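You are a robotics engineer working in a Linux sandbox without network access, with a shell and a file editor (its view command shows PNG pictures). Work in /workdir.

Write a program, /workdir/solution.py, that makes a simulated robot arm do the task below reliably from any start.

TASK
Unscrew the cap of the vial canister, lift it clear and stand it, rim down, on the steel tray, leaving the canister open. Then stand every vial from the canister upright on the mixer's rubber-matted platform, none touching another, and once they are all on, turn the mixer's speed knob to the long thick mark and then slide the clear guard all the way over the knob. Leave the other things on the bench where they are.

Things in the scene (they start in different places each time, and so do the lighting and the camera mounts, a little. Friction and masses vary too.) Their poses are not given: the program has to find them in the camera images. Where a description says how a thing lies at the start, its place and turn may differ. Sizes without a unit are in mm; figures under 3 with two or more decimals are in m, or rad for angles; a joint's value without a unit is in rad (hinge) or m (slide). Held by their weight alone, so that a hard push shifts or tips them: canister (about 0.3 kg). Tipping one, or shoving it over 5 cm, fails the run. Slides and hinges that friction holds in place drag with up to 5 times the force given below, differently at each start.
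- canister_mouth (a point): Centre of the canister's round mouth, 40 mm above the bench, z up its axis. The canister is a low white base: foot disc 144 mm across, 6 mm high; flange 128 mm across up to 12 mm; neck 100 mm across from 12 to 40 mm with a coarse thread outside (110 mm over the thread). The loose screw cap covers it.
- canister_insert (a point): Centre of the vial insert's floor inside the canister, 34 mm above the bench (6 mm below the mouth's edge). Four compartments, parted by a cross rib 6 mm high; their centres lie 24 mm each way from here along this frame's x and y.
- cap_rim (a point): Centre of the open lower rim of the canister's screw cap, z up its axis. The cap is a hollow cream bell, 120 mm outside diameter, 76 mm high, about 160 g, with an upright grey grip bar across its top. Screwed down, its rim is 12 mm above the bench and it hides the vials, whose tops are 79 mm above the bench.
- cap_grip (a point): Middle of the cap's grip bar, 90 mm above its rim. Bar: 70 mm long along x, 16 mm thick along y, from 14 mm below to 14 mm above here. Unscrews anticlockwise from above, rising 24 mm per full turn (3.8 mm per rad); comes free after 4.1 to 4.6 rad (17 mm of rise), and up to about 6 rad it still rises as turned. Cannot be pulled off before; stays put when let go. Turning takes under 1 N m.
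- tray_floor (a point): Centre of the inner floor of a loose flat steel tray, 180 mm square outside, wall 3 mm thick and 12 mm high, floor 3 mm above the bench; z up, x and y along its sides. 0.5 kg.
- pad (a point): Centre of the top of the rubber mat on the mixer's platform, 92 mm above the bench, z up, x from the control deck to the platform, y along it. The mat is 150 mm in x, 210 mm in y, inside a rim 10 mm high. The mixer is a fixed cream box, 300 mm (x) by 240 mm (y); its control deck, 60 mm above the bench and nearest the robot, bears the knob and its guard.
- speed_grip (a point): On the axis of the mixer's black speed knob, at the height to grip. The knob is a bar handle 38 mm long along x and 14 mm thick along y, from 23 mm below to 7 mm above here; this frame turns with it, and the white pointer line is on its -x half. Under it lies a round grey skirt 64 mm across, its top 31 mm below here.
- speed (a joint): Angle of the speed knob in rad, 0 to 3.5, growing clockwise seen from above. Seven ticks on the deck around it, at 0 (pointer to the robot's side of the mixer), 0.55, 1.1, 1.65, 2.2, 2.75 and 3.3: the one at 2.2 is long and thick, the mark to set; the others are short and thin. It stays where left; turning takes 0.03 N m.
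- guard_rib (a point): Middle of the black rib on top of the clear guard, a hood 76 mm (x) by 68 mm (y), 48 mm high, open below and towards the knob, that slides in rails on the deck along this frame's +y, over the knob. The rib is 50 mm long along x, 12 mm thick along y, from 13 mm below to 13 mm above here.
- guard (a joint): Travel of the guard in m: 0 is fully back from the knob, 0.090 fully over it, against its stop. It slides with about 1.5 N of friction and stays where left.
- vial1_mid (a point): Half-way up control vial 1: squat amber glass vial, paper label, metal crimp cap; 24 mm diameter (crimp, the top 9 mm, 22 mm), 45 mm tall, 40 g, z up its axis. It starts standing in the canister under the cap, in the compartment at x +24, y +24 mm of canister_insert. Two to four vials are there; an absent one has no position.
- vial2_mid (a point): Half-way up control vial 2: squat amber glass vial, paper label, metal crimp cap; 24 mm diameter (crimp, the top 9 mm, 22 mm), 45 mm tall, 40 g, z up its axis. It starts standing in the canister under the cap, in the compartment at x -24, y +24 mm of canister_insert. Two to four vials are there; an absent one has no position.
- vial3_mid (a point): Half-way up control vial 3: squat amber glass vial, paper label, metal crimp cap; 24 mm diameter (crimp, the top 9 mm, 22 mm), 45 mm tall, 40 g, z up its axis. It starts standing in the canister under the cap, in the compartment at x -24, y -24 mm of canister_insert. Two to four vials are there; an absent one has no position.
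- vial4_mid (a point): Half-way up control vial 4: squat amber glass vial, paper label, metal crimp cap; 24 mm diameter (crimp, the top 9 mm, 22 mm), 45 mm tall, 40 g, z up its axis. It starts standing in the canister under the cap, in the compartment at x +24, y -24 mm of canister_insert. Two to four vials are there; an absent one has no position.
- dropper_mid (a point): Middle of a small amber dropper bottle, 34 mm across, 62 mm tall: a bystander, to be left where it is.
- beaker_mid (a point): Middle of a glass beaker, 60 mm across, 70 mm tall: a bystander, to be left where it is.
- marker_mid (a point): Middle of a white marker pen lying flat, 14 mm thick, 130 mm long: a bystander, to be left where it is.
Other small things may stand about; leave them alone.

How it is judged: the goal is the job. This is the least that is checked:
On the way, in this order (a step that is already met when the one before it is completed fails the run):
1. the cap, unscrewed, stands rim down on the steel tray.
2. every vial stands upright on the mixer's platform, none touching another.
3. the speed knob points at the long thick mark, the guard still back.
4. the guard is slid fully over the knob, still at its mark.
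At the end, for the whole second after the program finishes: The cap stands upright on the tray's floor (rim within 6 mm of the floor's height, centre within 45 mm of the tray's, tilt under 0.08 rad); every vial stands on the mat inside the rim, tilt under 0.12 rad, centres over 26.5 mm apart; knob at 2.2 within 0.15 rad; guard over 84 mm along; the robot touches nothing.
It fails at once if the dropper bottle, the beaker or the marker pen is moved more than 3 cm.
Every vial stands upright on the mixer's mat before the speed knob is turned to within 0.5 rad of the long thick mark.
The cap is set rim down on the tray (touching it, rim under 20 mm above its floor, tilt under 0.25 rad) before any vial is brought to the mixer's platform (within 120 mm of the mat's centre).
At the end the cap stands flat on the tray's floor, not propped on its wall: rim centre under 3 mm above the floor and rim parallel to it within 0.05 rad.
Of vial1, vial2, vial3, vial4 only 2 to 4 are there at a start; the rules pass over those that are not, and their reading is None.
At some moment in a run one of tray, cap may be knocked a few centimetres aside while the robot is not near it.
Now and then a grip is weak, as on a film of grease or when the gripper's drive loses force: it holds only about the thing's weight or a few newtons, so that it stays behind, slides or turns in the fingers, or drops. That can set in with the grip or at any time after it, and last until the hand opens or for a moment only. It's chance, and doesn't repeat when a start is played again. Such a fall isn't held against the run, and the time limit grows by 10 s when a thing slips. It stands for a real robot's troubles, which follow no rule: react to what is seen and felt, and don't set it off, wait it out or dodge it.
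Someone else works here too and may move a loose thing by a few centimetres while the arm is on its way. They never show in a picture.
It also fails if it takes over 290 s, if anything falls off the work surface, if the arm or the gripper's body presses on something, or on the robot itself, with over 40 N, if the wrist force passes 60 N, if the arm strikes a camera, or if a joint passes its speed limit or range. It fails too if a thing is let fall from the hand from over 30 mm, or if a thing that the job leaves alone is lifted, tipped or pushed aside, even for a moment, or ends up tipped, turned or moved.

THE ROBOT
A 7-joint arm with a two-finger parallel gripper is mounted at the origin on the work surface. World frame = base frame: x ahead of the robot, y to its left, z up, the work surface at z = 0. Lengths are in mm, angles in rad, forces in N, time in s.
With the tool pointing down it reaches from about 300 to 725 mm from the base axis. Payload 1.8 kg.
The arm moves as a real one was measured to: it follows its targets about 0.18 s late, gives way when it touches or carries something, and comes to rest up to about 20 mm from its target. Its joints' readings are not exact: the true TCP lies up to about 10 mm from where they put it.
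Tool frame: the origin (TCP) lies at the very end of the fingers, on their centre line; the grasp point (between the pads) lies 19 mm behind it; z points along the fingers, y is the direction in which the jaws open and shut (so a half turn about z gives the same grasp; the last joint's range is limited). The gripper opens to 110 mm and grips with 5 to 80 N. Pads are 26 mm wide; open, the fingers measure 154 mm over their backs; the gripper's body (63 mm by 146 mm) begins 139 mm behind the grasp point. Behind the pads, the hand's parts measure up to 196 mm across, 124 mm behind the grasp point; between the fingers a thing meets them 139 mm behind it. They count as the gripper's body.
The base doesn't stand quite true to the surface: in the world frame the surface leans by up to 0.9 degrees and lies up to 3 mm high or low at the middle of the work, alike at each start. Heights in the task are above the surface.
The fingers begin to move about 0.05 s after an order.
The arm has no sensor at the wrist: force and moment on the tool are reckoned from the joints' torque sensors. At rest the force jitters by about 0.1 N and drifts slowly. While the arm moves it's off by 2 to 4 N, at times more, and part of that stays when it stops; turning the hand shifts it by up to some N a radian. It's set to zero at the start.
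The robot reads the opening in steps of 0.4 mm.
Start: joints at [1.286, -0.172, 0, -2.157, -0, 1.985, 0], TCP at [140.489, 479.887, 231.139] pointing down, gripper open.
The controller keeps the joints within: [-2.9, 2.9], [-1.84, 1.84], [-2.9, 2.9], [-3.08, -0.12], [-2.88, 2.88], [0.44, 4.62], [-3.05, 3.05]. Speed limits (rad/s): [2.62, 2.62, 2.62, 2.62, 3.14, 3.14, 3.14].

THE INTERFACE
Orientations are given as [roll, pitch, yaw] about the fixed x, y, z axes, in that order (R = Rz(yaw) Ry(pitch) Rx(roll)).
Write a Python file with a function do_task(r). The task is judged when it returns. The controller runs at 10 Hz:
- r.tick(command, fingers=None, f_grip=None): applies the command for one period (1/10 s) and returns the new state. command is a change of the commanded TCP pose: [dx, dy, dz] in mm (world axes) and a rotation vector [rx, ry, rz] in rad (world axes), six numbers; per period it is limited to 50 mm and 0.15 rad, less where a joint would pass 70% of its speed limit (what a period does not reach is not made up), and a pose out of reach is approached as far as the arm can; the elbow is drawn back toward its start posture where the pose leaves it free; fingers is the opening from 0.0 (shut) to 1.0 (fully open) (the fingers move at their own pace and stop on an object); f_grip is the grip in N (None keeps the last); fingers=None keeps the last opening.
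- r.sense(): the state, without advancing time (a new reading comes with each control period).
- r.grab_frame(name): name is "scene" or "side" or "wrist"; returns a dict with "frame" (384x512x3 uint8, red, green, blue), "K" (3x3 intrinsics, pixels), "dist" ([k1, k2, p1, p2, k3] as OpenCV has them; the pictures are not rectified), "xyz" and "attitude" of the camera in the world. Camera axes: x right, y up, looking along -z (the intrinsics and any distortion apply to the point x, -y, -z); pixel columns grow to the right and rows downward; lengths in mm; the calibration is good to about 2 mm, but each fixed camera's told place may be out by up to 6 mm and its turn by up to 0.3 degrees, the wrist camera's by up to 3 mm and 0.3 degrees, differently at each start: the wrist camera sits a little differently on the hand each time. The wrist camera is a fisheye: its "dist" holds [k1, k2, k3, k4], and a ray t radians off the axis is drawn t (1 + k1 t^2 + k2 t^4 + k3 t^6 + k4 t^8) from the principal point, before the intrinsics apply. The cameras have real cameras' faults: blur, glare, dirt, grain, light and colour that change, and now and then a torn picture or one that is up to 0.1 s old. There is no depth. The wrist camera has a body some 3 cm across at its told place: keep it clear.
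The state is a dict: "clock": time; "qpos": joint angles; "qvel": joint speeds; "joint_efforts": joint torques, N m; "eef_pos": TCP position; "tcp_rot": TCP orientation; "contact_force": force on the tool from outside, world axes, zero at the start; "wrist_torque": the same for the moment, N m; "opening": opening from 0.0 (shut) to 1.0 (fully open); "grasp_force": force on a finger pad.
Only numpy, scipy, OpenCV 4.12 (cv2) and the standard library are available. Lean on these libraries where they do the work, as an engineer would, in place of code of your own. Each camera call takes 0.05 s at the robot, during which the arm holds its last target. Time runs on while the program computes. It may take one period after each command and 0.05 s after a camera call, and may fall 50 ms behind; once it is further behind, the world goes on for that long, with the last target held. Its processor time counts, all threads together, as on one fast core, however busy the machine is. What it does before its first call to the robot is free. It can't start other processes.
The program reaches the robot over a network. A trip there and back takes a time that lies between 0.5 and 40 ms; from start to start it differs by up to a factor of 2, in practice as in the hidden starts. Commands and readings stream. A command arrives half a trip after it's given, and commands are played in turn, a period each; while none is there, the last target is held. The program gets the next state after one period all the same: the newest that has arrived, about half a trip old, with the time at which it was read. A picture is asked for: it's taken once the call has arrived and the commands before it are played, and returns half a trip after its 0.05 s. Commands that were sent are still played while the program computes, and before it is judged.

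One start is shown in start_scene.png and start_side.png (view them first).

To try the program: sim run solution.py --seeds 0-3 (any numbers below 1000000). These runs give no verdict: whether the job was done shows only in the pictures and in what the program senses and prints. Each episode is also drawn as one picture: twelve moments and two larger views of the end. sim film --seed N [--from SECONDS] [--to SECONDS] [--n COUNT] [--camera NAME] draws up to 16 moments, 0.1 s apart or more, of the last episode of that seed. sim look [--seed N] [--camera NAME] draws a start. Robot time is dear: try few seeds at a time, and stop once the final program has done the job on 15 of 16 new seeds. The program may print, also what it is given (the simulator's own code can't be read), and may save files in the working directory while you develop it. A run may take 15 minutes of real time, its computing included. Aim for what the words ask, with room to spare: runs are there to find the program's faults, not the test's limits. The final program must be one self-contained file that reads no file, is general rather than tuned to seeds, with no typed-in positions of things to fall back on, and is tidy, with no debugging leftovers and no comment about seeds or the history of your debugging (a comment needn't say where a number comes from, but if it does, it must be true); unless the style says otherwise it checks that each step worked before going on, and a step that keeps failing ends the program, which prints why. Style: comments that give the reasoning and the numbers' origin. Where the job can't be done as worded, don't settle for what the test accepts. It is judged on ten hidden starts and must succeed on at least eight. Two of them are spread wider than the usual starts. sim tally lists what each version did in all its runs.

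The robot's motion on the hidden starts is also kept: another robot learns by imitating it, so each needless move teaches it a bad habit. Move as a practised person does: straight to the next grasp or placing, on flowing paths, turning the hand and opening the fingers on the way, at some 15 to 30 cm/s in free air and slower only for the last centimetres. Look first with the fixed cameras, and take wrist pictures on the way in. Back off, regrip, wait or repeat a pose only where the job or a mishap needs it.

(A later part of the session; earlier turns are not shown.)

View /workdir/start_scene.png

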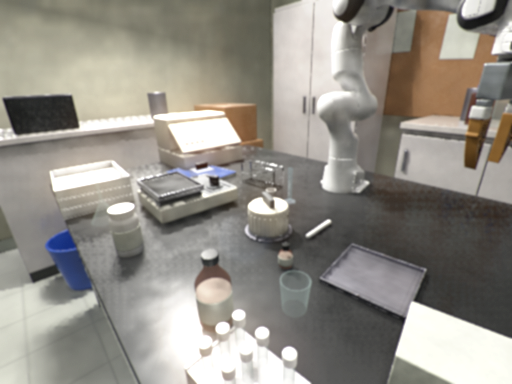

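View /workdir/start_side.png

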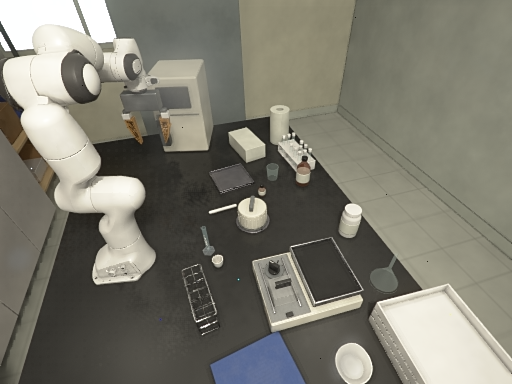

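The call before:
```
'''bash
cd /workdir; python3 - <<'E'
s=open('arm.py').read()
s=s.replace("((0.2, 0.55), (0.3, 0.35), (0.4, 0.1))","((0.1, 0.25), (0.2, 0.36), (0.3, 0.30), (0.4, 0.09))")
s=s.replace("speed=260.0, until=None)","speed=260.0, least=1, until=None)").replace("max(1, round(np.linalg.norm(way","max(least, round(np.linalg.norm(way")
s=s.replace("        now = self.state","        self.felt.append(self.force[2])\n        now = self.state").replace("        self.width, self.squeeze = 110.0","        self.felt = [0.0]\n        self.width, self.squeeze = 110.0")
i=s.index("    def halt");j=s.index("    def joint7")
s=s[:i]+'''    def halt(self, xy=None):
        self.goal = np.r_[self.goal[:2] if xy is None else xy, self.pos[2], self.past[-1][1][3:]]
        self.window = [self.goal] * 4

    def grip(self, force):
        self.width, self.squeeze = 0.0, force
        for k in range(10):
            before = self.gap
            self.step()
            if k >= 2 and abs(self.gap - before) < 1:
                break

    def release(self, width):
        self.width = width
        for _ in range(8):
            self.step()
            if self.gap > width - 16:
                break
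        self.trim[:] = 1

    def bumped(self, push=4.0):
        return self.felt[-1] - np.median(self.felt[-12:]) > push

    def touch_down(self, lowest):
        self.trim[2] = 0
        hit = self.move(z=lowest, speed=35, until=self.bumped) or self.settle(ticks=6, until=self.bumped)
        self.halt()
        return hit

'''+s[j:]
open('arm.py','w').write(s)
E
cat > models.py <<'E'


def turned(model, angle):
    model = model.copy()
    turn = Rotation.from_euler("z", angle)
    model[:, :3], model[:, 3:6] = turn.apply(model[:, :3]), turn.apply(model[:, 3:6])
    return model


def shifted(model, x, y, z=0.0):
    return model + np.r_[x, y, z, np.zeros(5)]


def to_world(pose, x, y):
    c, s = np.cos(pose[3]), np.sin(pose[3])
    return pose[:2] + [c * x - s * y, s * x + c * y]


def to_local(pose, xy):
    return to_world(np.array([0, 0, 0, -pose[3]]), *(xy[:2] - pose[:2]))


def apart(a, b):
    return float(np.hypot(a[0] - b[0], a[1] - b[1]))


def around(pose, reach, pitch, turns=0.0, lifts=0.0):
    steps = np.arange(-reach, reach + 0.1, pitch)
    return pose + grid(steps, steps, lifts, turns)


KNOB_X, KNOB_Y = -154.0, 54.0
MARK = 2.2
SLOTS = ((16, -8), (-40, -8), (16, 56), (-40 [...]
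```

View /workdir/a.png

View /workdir/b.png

```text
seed 0: ran (68.46 s, 0.28 s of it while the program computed)
  peaks (forces smoothed over 0.04 s; joint_speed as a share of its limit): {'wrist_N': 11.58, 'joint_speed': 0.57}; upsets: ['tray knocked at 51.0 s']
  printed:
    7.8 stroke 2.88 4.01 -0.32 -3.44 15.42
    14.1 stroke 3.0 11.95 -0.32 -1.9 15.42
    19.1 stroke 1.24 6.25 -0.32 -1.02 15.07
    22.8 cap down True [ 0.17  0.34 90.23]
    26.2 at vial [4, 4, 4] [-2.93  0.34  1.11]
    30.0 vial down 26.38 [14.16 -2.6 ] 19.97
    34.7 at vial [0, 3, 3, 3] [-0.85 -0.27  3.6 ]
    38.6 vial down 11.94 [-41.01  -5.59] 19.97
    43.5 at vial [1, 2, 1, 1] [ 3.13  1.12 -0.43]
    47.4 vial down 12.93 [19.44 57.39] 19.97
    52.0 at vial [0, 1, 1, 1] [ 1.83  1.09 -0.63]
    56.1 vial down 12.75 [-41.39  55.6 ] 19.97
    57.1   angle 0.32 [-150.4   56.2]
    57.4   angle 0.33 [-150.75   54.79]
    57.8   angle 0.35 [-152.49   55.49]
    62.2   angle 3.68 [-156.94   51.24]
    62.2   travel 9.0
    62.6   angle 2.15 [-155.11   56.57]
    62.6   travel 9.5
    65.5 slid [-42.45 -29.94 -18.75  -9.78  -3.28   1.01   4.13   6.45   6.47   6.56] [ -7.64 -11.     0.09]
    67.0   angle 3.5 [-155.87   52.17]
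    67.0   travel 93.5
    d/st_1799219319021_29406.pkl
seed 1: ran (66.18 s, 0.33 s of it while the program computed)
  peaks (forces smoothed over 0.04 s; joint_speed as a share of its limit): {'wrist_N': 15.72, 'joint_speed': 0.44}; upsets: ['cap knocked at 42.7 s']
  printed:
    7.2 stroke 3.58 1.76 0.27 -3.48 15.42
    13.6 stroke 3.15 12.59 0.27 -1.54 15.42
    18.7 stroke 1.38 6.72 0.27 -1.32 15.42
    23.5 cap down True [-1.66  1.9  91.87]
    28.1 at vial [0, 3, 3, 3] [-1.6  -0.1  -0.25]
    32.6 vial down 33.44 [5.07 4.96] 21.02
    39.5 at vial [0, 2, 1, 2, 1, 2, 2, 2] [ 2.34  2.19 -0.08]
    43.9 vial down 40.16 [-41.4   -6.57] 21.02
    48.9 at vial [1, 1, 1] [ 2.24  2.7  -1.45]
    53.0 vial down 32.78 [ 1.08 56.43] 21.02
    54.1   angle 3.46 [-155.95   51.17]
    54.5   angle 1.02 [-154.27   56.91]
    55.2   angle 0.91 [-152.11   55.08]
    59.8   angle -0.17 [-157.9    55.23]
    59.8   travel 3.0
    60.1   angle 2.12 [-154.26   55.86]
    60.1   travel 4.5
    63.2 slid [-48.76 -35.62 -24.07 -15.03  -8.7   -4.66  -1.72   1.11   4.26   6.17   6.26   6.35] [-0.18 -5.32 -1.6 ]
    64.7   angle 3.47 [-155.2   52.9]
    64.7   travel 94.0
    d/st_1799219283459_29412.pkl
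seed 2: ran (63.13 s, 0.28 s of it while the program computed)
  peaks (forces smoothed over 0.04 s; joint_speed as a share of its limit): {'wrist_N': 10.56, 'joint_speed': 0.59}; upsets: ['tray was moved 19 mm at 18.5 s', 'cap knocked at 56.8 s']
  printed:
    10.1 stroke 5.59 8.67 0.16 -2.44 15.42
    16.3 stroke 2.87 12.47 0.16 -1.07 15.42
    20.5 cap down True [-1.16 -1.22 86.64]
    24.7 at vial [1, 3, 2, 2, 2] [ 0.79 -0.36  3.52]
    28.0 vial down 18.79 [17.18 -3.19] 21.37
    32.6 at vial [0, 3, 3, 3] [-4.02 -0.18 -0.64]
    35.9 vial down 19.71 [-40.52  -4.63] 20.32
    39.8 at vial [1, 2, 2] [-0.37 -0.14 -0.01]
    43.0 vial down 19.12 [14.91 57.62] 20.32
    47.4 at vial [1, 0, 0, 0, 1] [ 3.23 -1.08 -1.23]
    50.6 vial down 6.11 [-39.03  55.62] 20.32
    51.6   angle 0.36 [-150.3   56.4]
    52.0   angle 0.38 [-150.67   55.71]
    52.4   angle 0.41 [-151.05   55.02]
    56.7   angle -0.06 [-158.77   51.8 ]
    56.7   travel 8.0
    57.1   angle 2.18 [-155.28   56.27]
    57.1   travel 9.0
    60.2 slid [-50.11 -37.59 -26.23 -17.08 -10.54  -6.25  -3.14  -0.2    3.03   6.18   6.11   6.2 ] [-3.36 -8.65 -0.4 ]
    61.6   angle 2.23 [-154.51   57.63]
    61.6   travel 93.5
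    d/st_1799219291196_29408.pkl
seed 3: ran (38.05 s, 0.27 s of it while the program computed)
  peaks (forces smoothed over 0.04 s; joint_speed as a share of its limit): {'wrist_N': 14.19, 'joint_speed': 0.43}; upsets: ['tray was moved 25 mm at 15.2 s', 'cap knocked at 35.6 s']
  printed:
    7.2 stroke 2.88 10.43 -1.17 -3.31 15.42
    13.4 stroke 2.86 10.65 -1.17 -2.58 15.42
    17.9 cap down True [-0.11 -1.57 94.84]
    21.9 at vial [3, 2, 2] [-2.04 -2.46  1.07]
    26.5 vial down 30.94 [8.88 0.2 ] 21.02
    Stopped: the wrist camera gets no steady sight of the vials
    d/st_1799219201590_29409.pkl
seed 0 drawn, picture: /workdir/pics/film_43_0.png
seed 1 drawn, picture: /workdir/pics/film_43_1.png
seed 2 drawn, picture: /workdir/pics/film_43_2.png
seed 3 drawn, picture: /workdir/pics/film_43_3.png
4 run
2.4 [450. 232. 191.]  cap [534.5  199.62  14.5    0.41] 0.46
2.8 [504. 198. 178.]  cap [536.12 196.5    9.25   0.25] 0.55
3.2 [526. 193. 153.]  cap [536.   197.12   7.25   0.26] 0.55
3.5 [532. 195. 144.]  cap [535.62 196.88   5.75   0.26] 0.56
20.8 [409. 339. 212.]  tray [371.38 391.5    5.75   1.36] 0.33
21.4 [356. 382. 185.]  tray [368.62 390.88   5.75   1.36] 0.44
21.8 [365. 384. 135.]  tray [368.38 390.62   5.75   1.36] 0.45
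24.4 [490. 245. 169.]  base [538.12 196.62   5.75   0.26] 0.46 top [540.6 230.1] 0.69 top [570.1 193.1] 0.71 top [502.1 202.6] 0.68 top [532.6 164.1] 0.65 top [547.6 167.6] 0.34 top [518.1 206.1] 0.30
24.9 [521. 196. 150.]  base [538.62 196.62   5.75   0.26] 0.47 top [533.6 164.6] 0.75 top [503.6 202.6] 0.76 top [570.6 194.1] 0.80 top [541.6 230.6] 0.68 top [576.1 217.6] 0.30 top [555.6 233.6] 0.32
25.2 [508. 198. 115.]  base [537.88 196.38   5.75   0.26] 0.46 top [533.4 164.4] 0.73 top [503.4 202.4] 0.78 top [570.4 194.4] 0.83 top [540.9 230.9] 0.74 top [547.9 171.4] 0.38 top [566.4 167.4] 0.33
29.4 [ 609. -278.  168.]  mixer [ 613.5  -299.     -7.      0.01] 0.16
32.5 [545. 127. 170.]  base [540.62 195.38   5.75   0.26] 0.36 top [581.1 205.9] 0.45 top [558.6 186.9] 0.28 top [564.6 207.9] 0.37 top [532.1 218.4] 0.35 top [543.6 230.4] 0.43 top [546.6 212.9] 0.27
32.9 [530. 185. 170.]  base [539.38 196.62   5.75   0.26] 0.48 top [533.9 164.1] 0.72 top [571.4 194.1] 0.76 top [541.9 230.6] 0.62 top [519.9 170.1] 0.44 top [577.4 214.6] 0.34 top [531.9 179.6] 0.27
33.4 [533. 187. 153.]  base [539.38 196.88   5.75   0.26] 0.45 top [533.9 164.4] 0.74 top [570.9 194.4] 0.79 top [541.9 230.9] 0.63 top [577.4 215.4] 0.36 top [550.4 164.9] 0.34 top [541.9 188.4] 0.23
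33.8 [533. 168. 113.]  base [538.88 197.12   5.75   0.26] 0.42 top [533.4 164.6] 0.72 top [570.9 194.6] 0.78 top [541.4 231.1] 0.62 top [577.9 211.6] 0.36 top [537.4 180.6] 0.26 top [519.9 169.6] 0.40
37.6 [ 557. -279.  168.]  mixer [ 613. -308.   12.    0.] 0.33
41.2 [534. 127. 174.]  base [540.62 195.38   5.75   0.26] 0.36 top [572.6 193.4] 0.67 top [579.6 206.9] 0.42 top [530.6 219.4] 0.33 top [543.6 230.4] 0.46 top [558.1 220.9] 0.27 top [558.1 189.9] 0.28
41.7 [535. 189. 153.]  base [539.38 197.12   5.75   0.26] 0.45 top [541.9 230.6] 0.61 top [570.9 194.6] 0.79 top [576.9 215.6] 0.37 top [518.9 171.1] 0.35 top [556.9 200.6] 0.28 top [541.4 188.6] 0.26
42.1 [557. 190. 112.]  base [537.88 197.88   5.75   0.26] 0.34 top [570.4 194.9] 0.79 top [523.4 173.4] 0.30 top [538.4 183.9] 0.20 top [555.9 196.9] 0.20 top [574.9 210.4] 0.26 top [498.9 192.4] 0.25
42.5 [565. 193. 104.]  base [537.12 198.12   5.75   0.26] 0.31 top [570.1 195.6] 0.75 top [539.1 182.6] 0.23 top [501.1 202.1] 0.21 top [506.6 180.1] 0.23 top [555.1 193.1] 0.19 top [570.6 175.1] 0.21
46.4 [ 617. -227.  180.]  mixer [ 612.5 -305.5   12.    -0. ] 0.31
49.7 [545. 134. 172.]  base [542.62 195.88   5.75   0.26] 0.37 top [533.1 220.4] 0.33 top [548.1 180.4] 0.24 top [545.1 230.9] 0.46 top [554.6 216.4] 0.37 top [582.1 207.9] 0.33 top [530.1 159.9] 0.27
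50.1 [530. 189. 170.]  base [541.38 196.62   5.75   0.26] 0.49 top [543.9 231.1] 0.63 top [543.9 188.6] 0.26 top [578.9 216.1] 0.34 top [520.9 171.1] 0.35 top [548.4 216.6] 0.26 top [570.4 166.1] 0.27
50.6 [533. 207. 154.]  base [540.88 197.62   5.75   0.26] 0.45 top [543.4 231.6] 0.68 top [578.4 218.6] 0.34 top [535.9 186.1] 0.23 top [569.9 169.1] 0.27 top [557.4 234.1] 0.30 top [576.4 154.6] 0.24
51.0 [535. 226. 111.]  base [539.88 198.38   5.75   0.26] 0.43 top [541.9 232.4] 0.69 top [578.4 221.4] 0.33 top [572.4 173.9] 0.28 top [557.4 236.4] 0.34 top [559.9 211.9] 0.26 top [559.4 188.9] 0.22
55.1 [ 558. -226.  184.]  mixer [ 612.5 -308.    12.     0. ] 0.39
57.1 [ 556. -257.  191.]  mixer [ 612.5 -309.     9.     0. ] 0.40 knob [ 462.05 -252.95    9.     -0.32] 0.41
57.4 [ 481. -254.  183.]  mixer [ 612.5 -309.5   11.     0. ] 0.44 knob [ 461.54 -255.32   11.     -0.33] 0.46
57.8 [ 460. -250.  148.]  mixer [ 613.   -310.     11.      0.01] 0.45 knob [ 460.13 -255.58   11.     -0.34] 0.50
62.2 [ 456. -308.  178.]  mixer [ 615.5  -311.      9.      0.01] 0.32 knob [ 457.91 -261.81    9.     -3.67] 0.02 mixer [ 615.5  -311.      9.      0.01] 0.32 rib [ 461.86 -340.      9.      0.01] 0.41
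62.6 [ 455. -340.  171.]  mixer [ 616.   -311.      8.      0.02] 0.29 knob [ 460.01 -256.92    8.     -2.13] 0.50 mixer [ 616.   -311.      8.      0.02] 0.29 rib [ 462.44 -339.96    8.      0.02] 0.79
67.0 [ 463. -255.  192.]  mixer [ 614.5  -310.5    12.      0.01] 0.36 knob [ 457.96 -260.36   12.     -3.49] 0.20 mixer [ 614.5  -310.5    12.      0.01] 0.36 rib [ 459.77 -255.01   12.      0.01] 0.74
1.6 [299. 395. 192.]  cap [373.25 367.25   8.    -0.04] 0.65
2.0 [352. 366. 171.]  cap [373.12 367.62   5.    -0.02] 0.65
2.4 [367. 363. 147.]  cap [372.75 368.62   3.5   -0.01] 0.58
21.2 [641.  81. 213.]  tray [705.    25.75   3.5    1.22] 0.27
21.8 [694.  24. 174.]  tray [703.12  31.38   3.5    1.23] 0.25
22.2 [704.  27. 129.]  tray [711.88  29.25   3.5    1.24] 0.37
22.6 [708.  32. 120.]  tray [711.62  29.75   3.5    1.24] 0.36
25.9 [426. 320. 165.]  base [376.   369.62   3.5   -0.01] 0.38 top [406.  331.6] 0.39 top [404.5 400.1] 0.27 top [390.  401.6] 0.44 top [417.5 390.1] 0.26 top [365.  335.1] 0.27
26.2 [379. 361. 164.]  base [375.25 369.62   3.5   -0.01] 0.42 top [388.2 401.6] 0.75 top [404.2 356.1] 0.75 top [398.2 334.6] 0.35 top [342.2 384.1] 0.51 top [350.2 350.1] 0.25 top [403.2 402.1] 0.31
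26.7 [366. 369. 149.]  base [374.25 369.38   3.5   -0.01] 0.43 top [387.8 401.4] 0.76 top [341.2 384.4] 0.78 top [403.8 355.9] 0.72 top [396.2 334.9] 0.34 top [388.8 355.4] 0.33 top [416.2 383.9] 0.37
27.1 [344. 377. 114.]  base [373.5  370.38   3.5   -0.01] 0.43 top [403.  356.4] 0.70 top [387.  401.9] 0.68 top [341.  384.4] 0.81 top [412.  381.9] 0.39 top [393.  333.4] 0.35 top [402.5 394.4] 0.34
32.0 [ 589. -246.  168.]  mixer [ 600.5  -280.    -10.      0.03] 0.25
35.8 [393. 291. 167.]  base [377.5  369.12   3.5   -0.01] 0.35 top [407.  356.6] 0.39 top [412.5 381.6] 0.29 top [419.  348.1] 0.30 top [333.5 333.1] 0.20 top [404.  324.1] 0.26
36.1 [373. 347. 165.]  base [375.25 369.88   3.5   -0.01] 0.40 top [388.8 401.4] 0.65 top [405.2 356.9] 0.73 top [348.8 345.4] 0.28 top [412.8 342.4] 0.28 top [396.2 329.9] 0.33 top [369.2 355.4] 0.25
36.6 [375. 371. 149.]  base [374.5  369.88   3.5   -0.01] 0.40 top [404.5 356.4] 0.73 top [394.  337.4] 0.30 top [368.  357.9] 0.26 top [388.  401.4] 0.47 top [395.5 368.9] 0.31 top [344.5 376.9] 0.26
37.0 [387. 384. 109.]  base [373.5  370.12   3.5   -0.01] 0.33 top [386.5 402.1] 0.74 top [403.  356.6] 0.79 top [356.5 392.6] 0.29 top [384.  373.1] 0.23 top [399.  334.6] 0.34 top [399.5 370.6] 0.27
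37.4 [401. 371. 100.]  base [372.75 370.12   3.5   -0.01] 0.31 top [402.8 357.1] 0.80 top [400.2 332.1] 0.36 top [386.2 402.1] 0.44 top [358.8 390.1] 0.35 top [379.2 389.6] 0.24 top [350.2 372.1] 0.25
37.7 [391. 388. 104.]  base [372.75 370.12   3.5   -0.01] 0.36 top [386.2 402.1] 0.76 top [402.8 356.6] 0.75 top [399.2 334.6] 0.33 top [357.2 392.1] 0.32 top [399.8 371.1] 0.32 top [401.2 400.1] 0.22
38.1 [401. 377. 103.]  base [372.75 370.38   3.5   -0.01] 0.32 top [386.2 402.4] 0.74 top [403.2 357.4] 0.72 top [399.8 333.4] 0.32 top [357.2 390.9] 0.35 top [386.2 373.4] 0.24 top [371.2 400.9] 0.25
38.5 [388. 394. 104.]  base [373.   370.38   3.5   -0.01] 0.37 top [386.5 401.9] 0.76 top [402.5 356.4] 0.69 top [399.  335.9] 0.32 top [354.  389.9] 0.33 top [399.5 371.4] 0.30 top [365.  400.9] 0.29
43.4 [ 542. -265.  157.]  mixer [ 588.5  -283.    -16.      0.02] 0.21
46.9 [382. 290. 167.]  base [379.75 372.88   3.5   -0.01] 0.36 top [408.8 359.9] 0.69 top [415.8 345.4] 0.37 top [421.8 368.9] 0.44 top [393.8 358.9] 0.25 top [397.2 395.9] 0.23
47.4 [377. 356. 149.]  base [377.5  373.88   3.5   -0.01] 0.43 top [406.5 359.9] 0.74 top [398.5 333.4] 0.36 top [367.  358.4] 0.24 top [414.  375.4] 0.30 top [354.  390.9] 0.28 top [350.  351.9] 0.22
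47.8 [400. 355. 108.]  base [377.   374.38   3.5   -0.01] 0.34 top [405.5 359.9] 0.79 top [403.5 334.9] 0.30 top [362.5 354.4] 0.27 top [366.5 394.9] 0.34 top [381.5 362.4] 0.25 top [353.  370.4] 0.31
52.4 [ 584. -205.  152.]  mixer [ 600.   -284.    -10.      0.03] 0.22
54.1 [ 533. -240.  170.]  mixer [ 590.   -278.5    -7.      0.04] 0.30 knob [ 432.31 -232.98   -7.     -3.42] 0.16
54.5 [ 467. -233.  166.]  mixer [ 596.   -276.5     7.      0.03] 0.37 knob [ 440.25 -223.78    7.     -1.  ] 0.43
55.2 [ 446. -227.  150.]  mixer [ 597.   -273.5    12.      0.04] 0.46 knob [ 443.01 -223.93   12.     -0.87] 0.48
59.8 [ 441. -278.  178.]  mixer [ 598.   -255.5    12.      0.04] 0.21 knob [ 437.78 -207.43   12.      0.22] 0.15 mixer [ 599.   -273.5    12.      0.04] 0.33 rib [ 446.64 -313.39   12.      0.04] 0.47
60.1 [ 441. -309.  173.]  mixer [ 599.5  -274.     10.      0.05] 0.30 knob [ 442.74 -225.6    10.     -2.07] 0.50 mixer [ 599.5  -274.     10.      0.05] 0.30 rib [ 447.19 -312.85   10.      0.05] 0.83
64.7 [ 445. -223.  194.]  mixer [ 598.5  -274.     12.      0.04] 0.36 knob [ 441.08 -228.13   12.     -3.42] 0.21 mixer [ 598.5  -274.     12.      0.04] 0.36 rib [ 442.05 -222.99   12.      0.04] 0.80
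```

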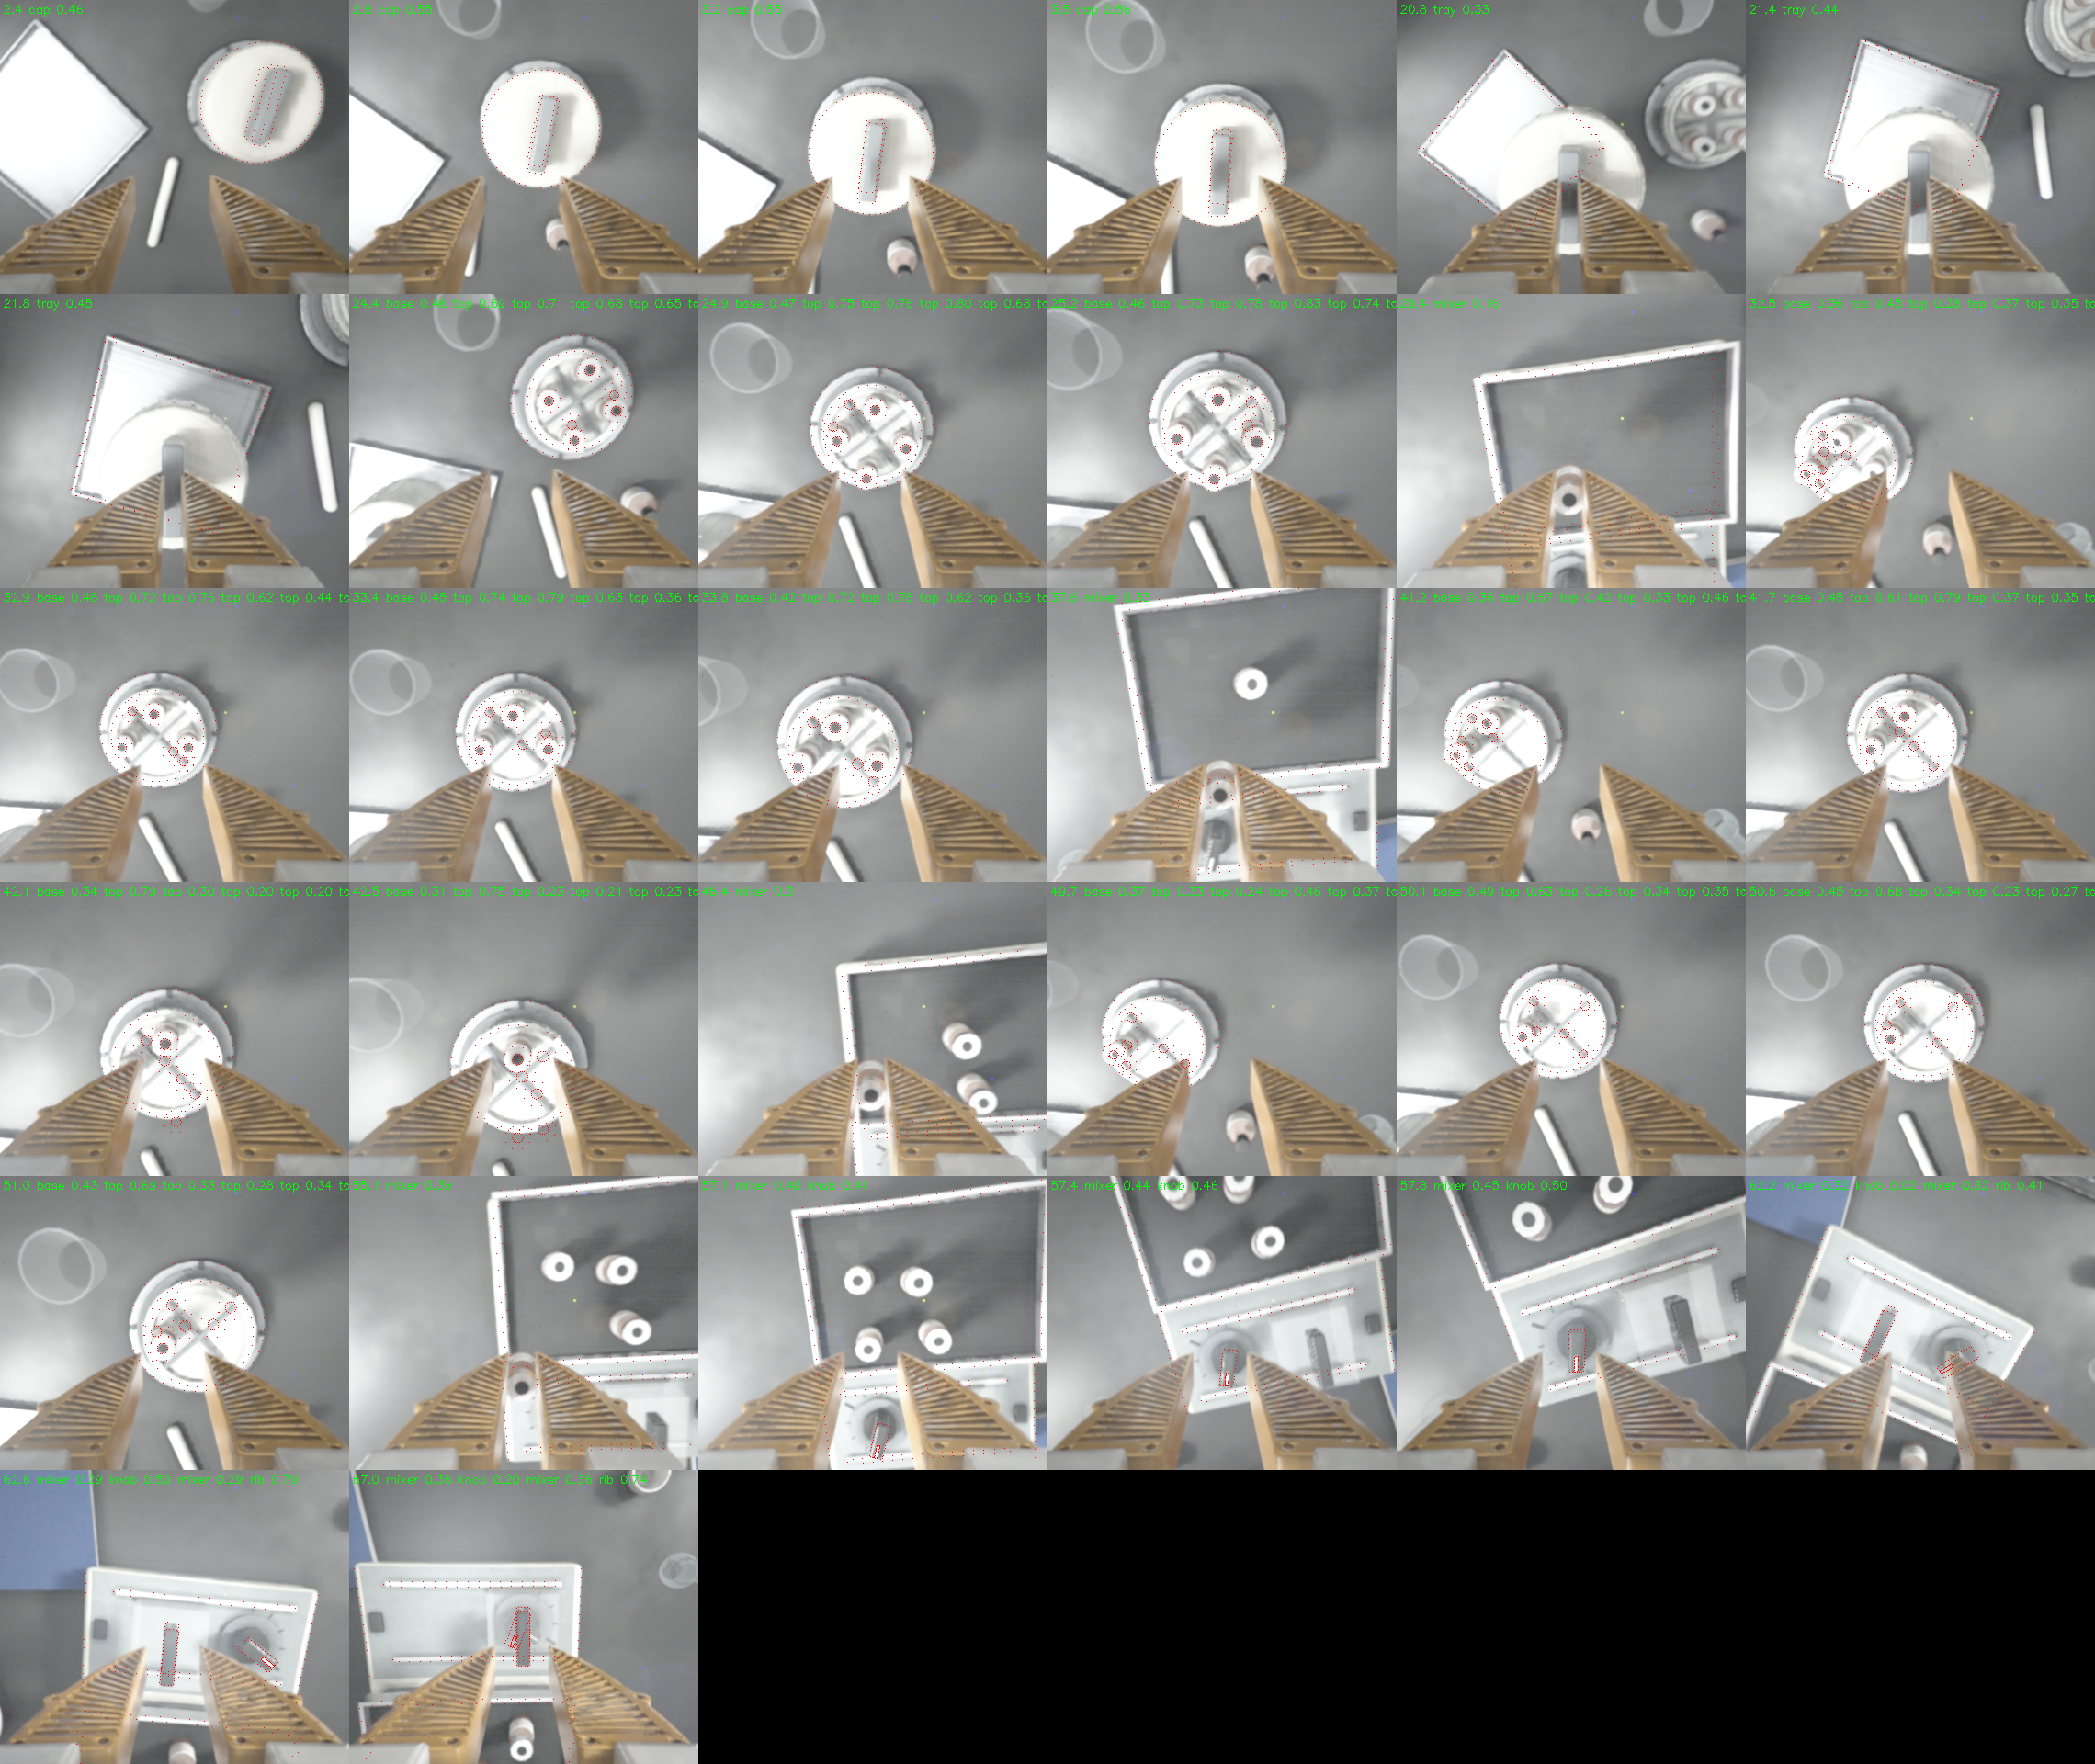

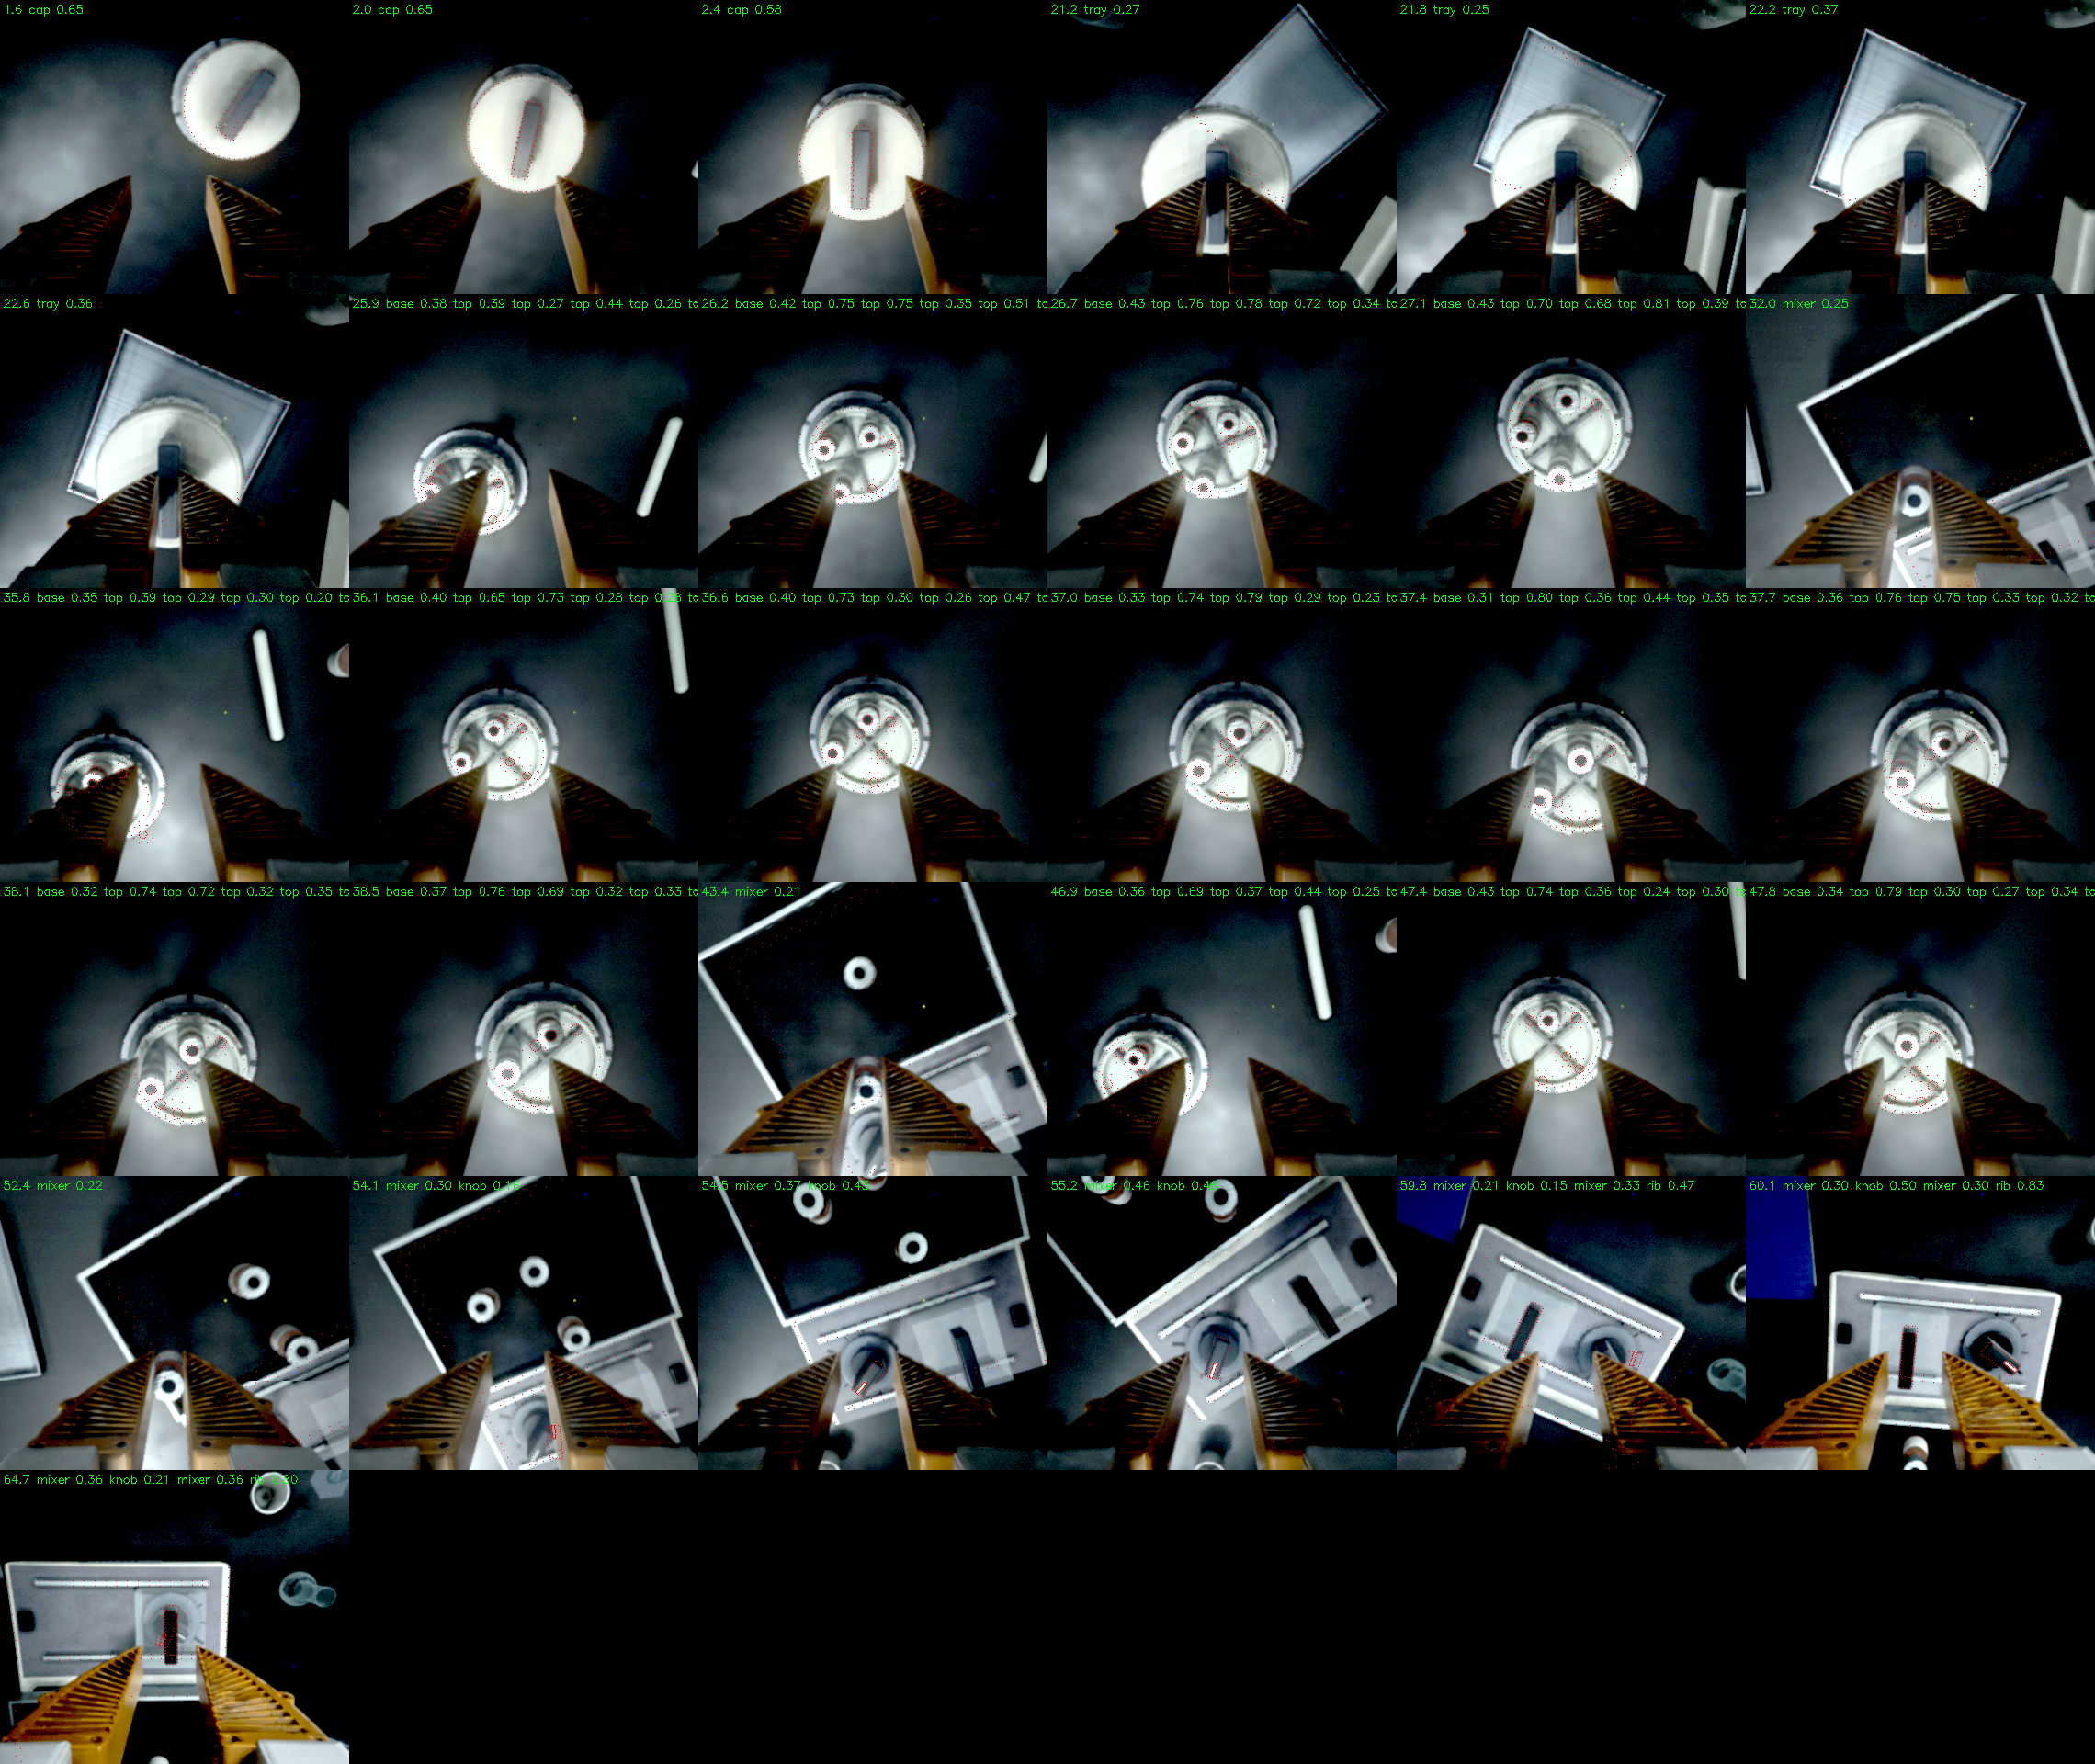

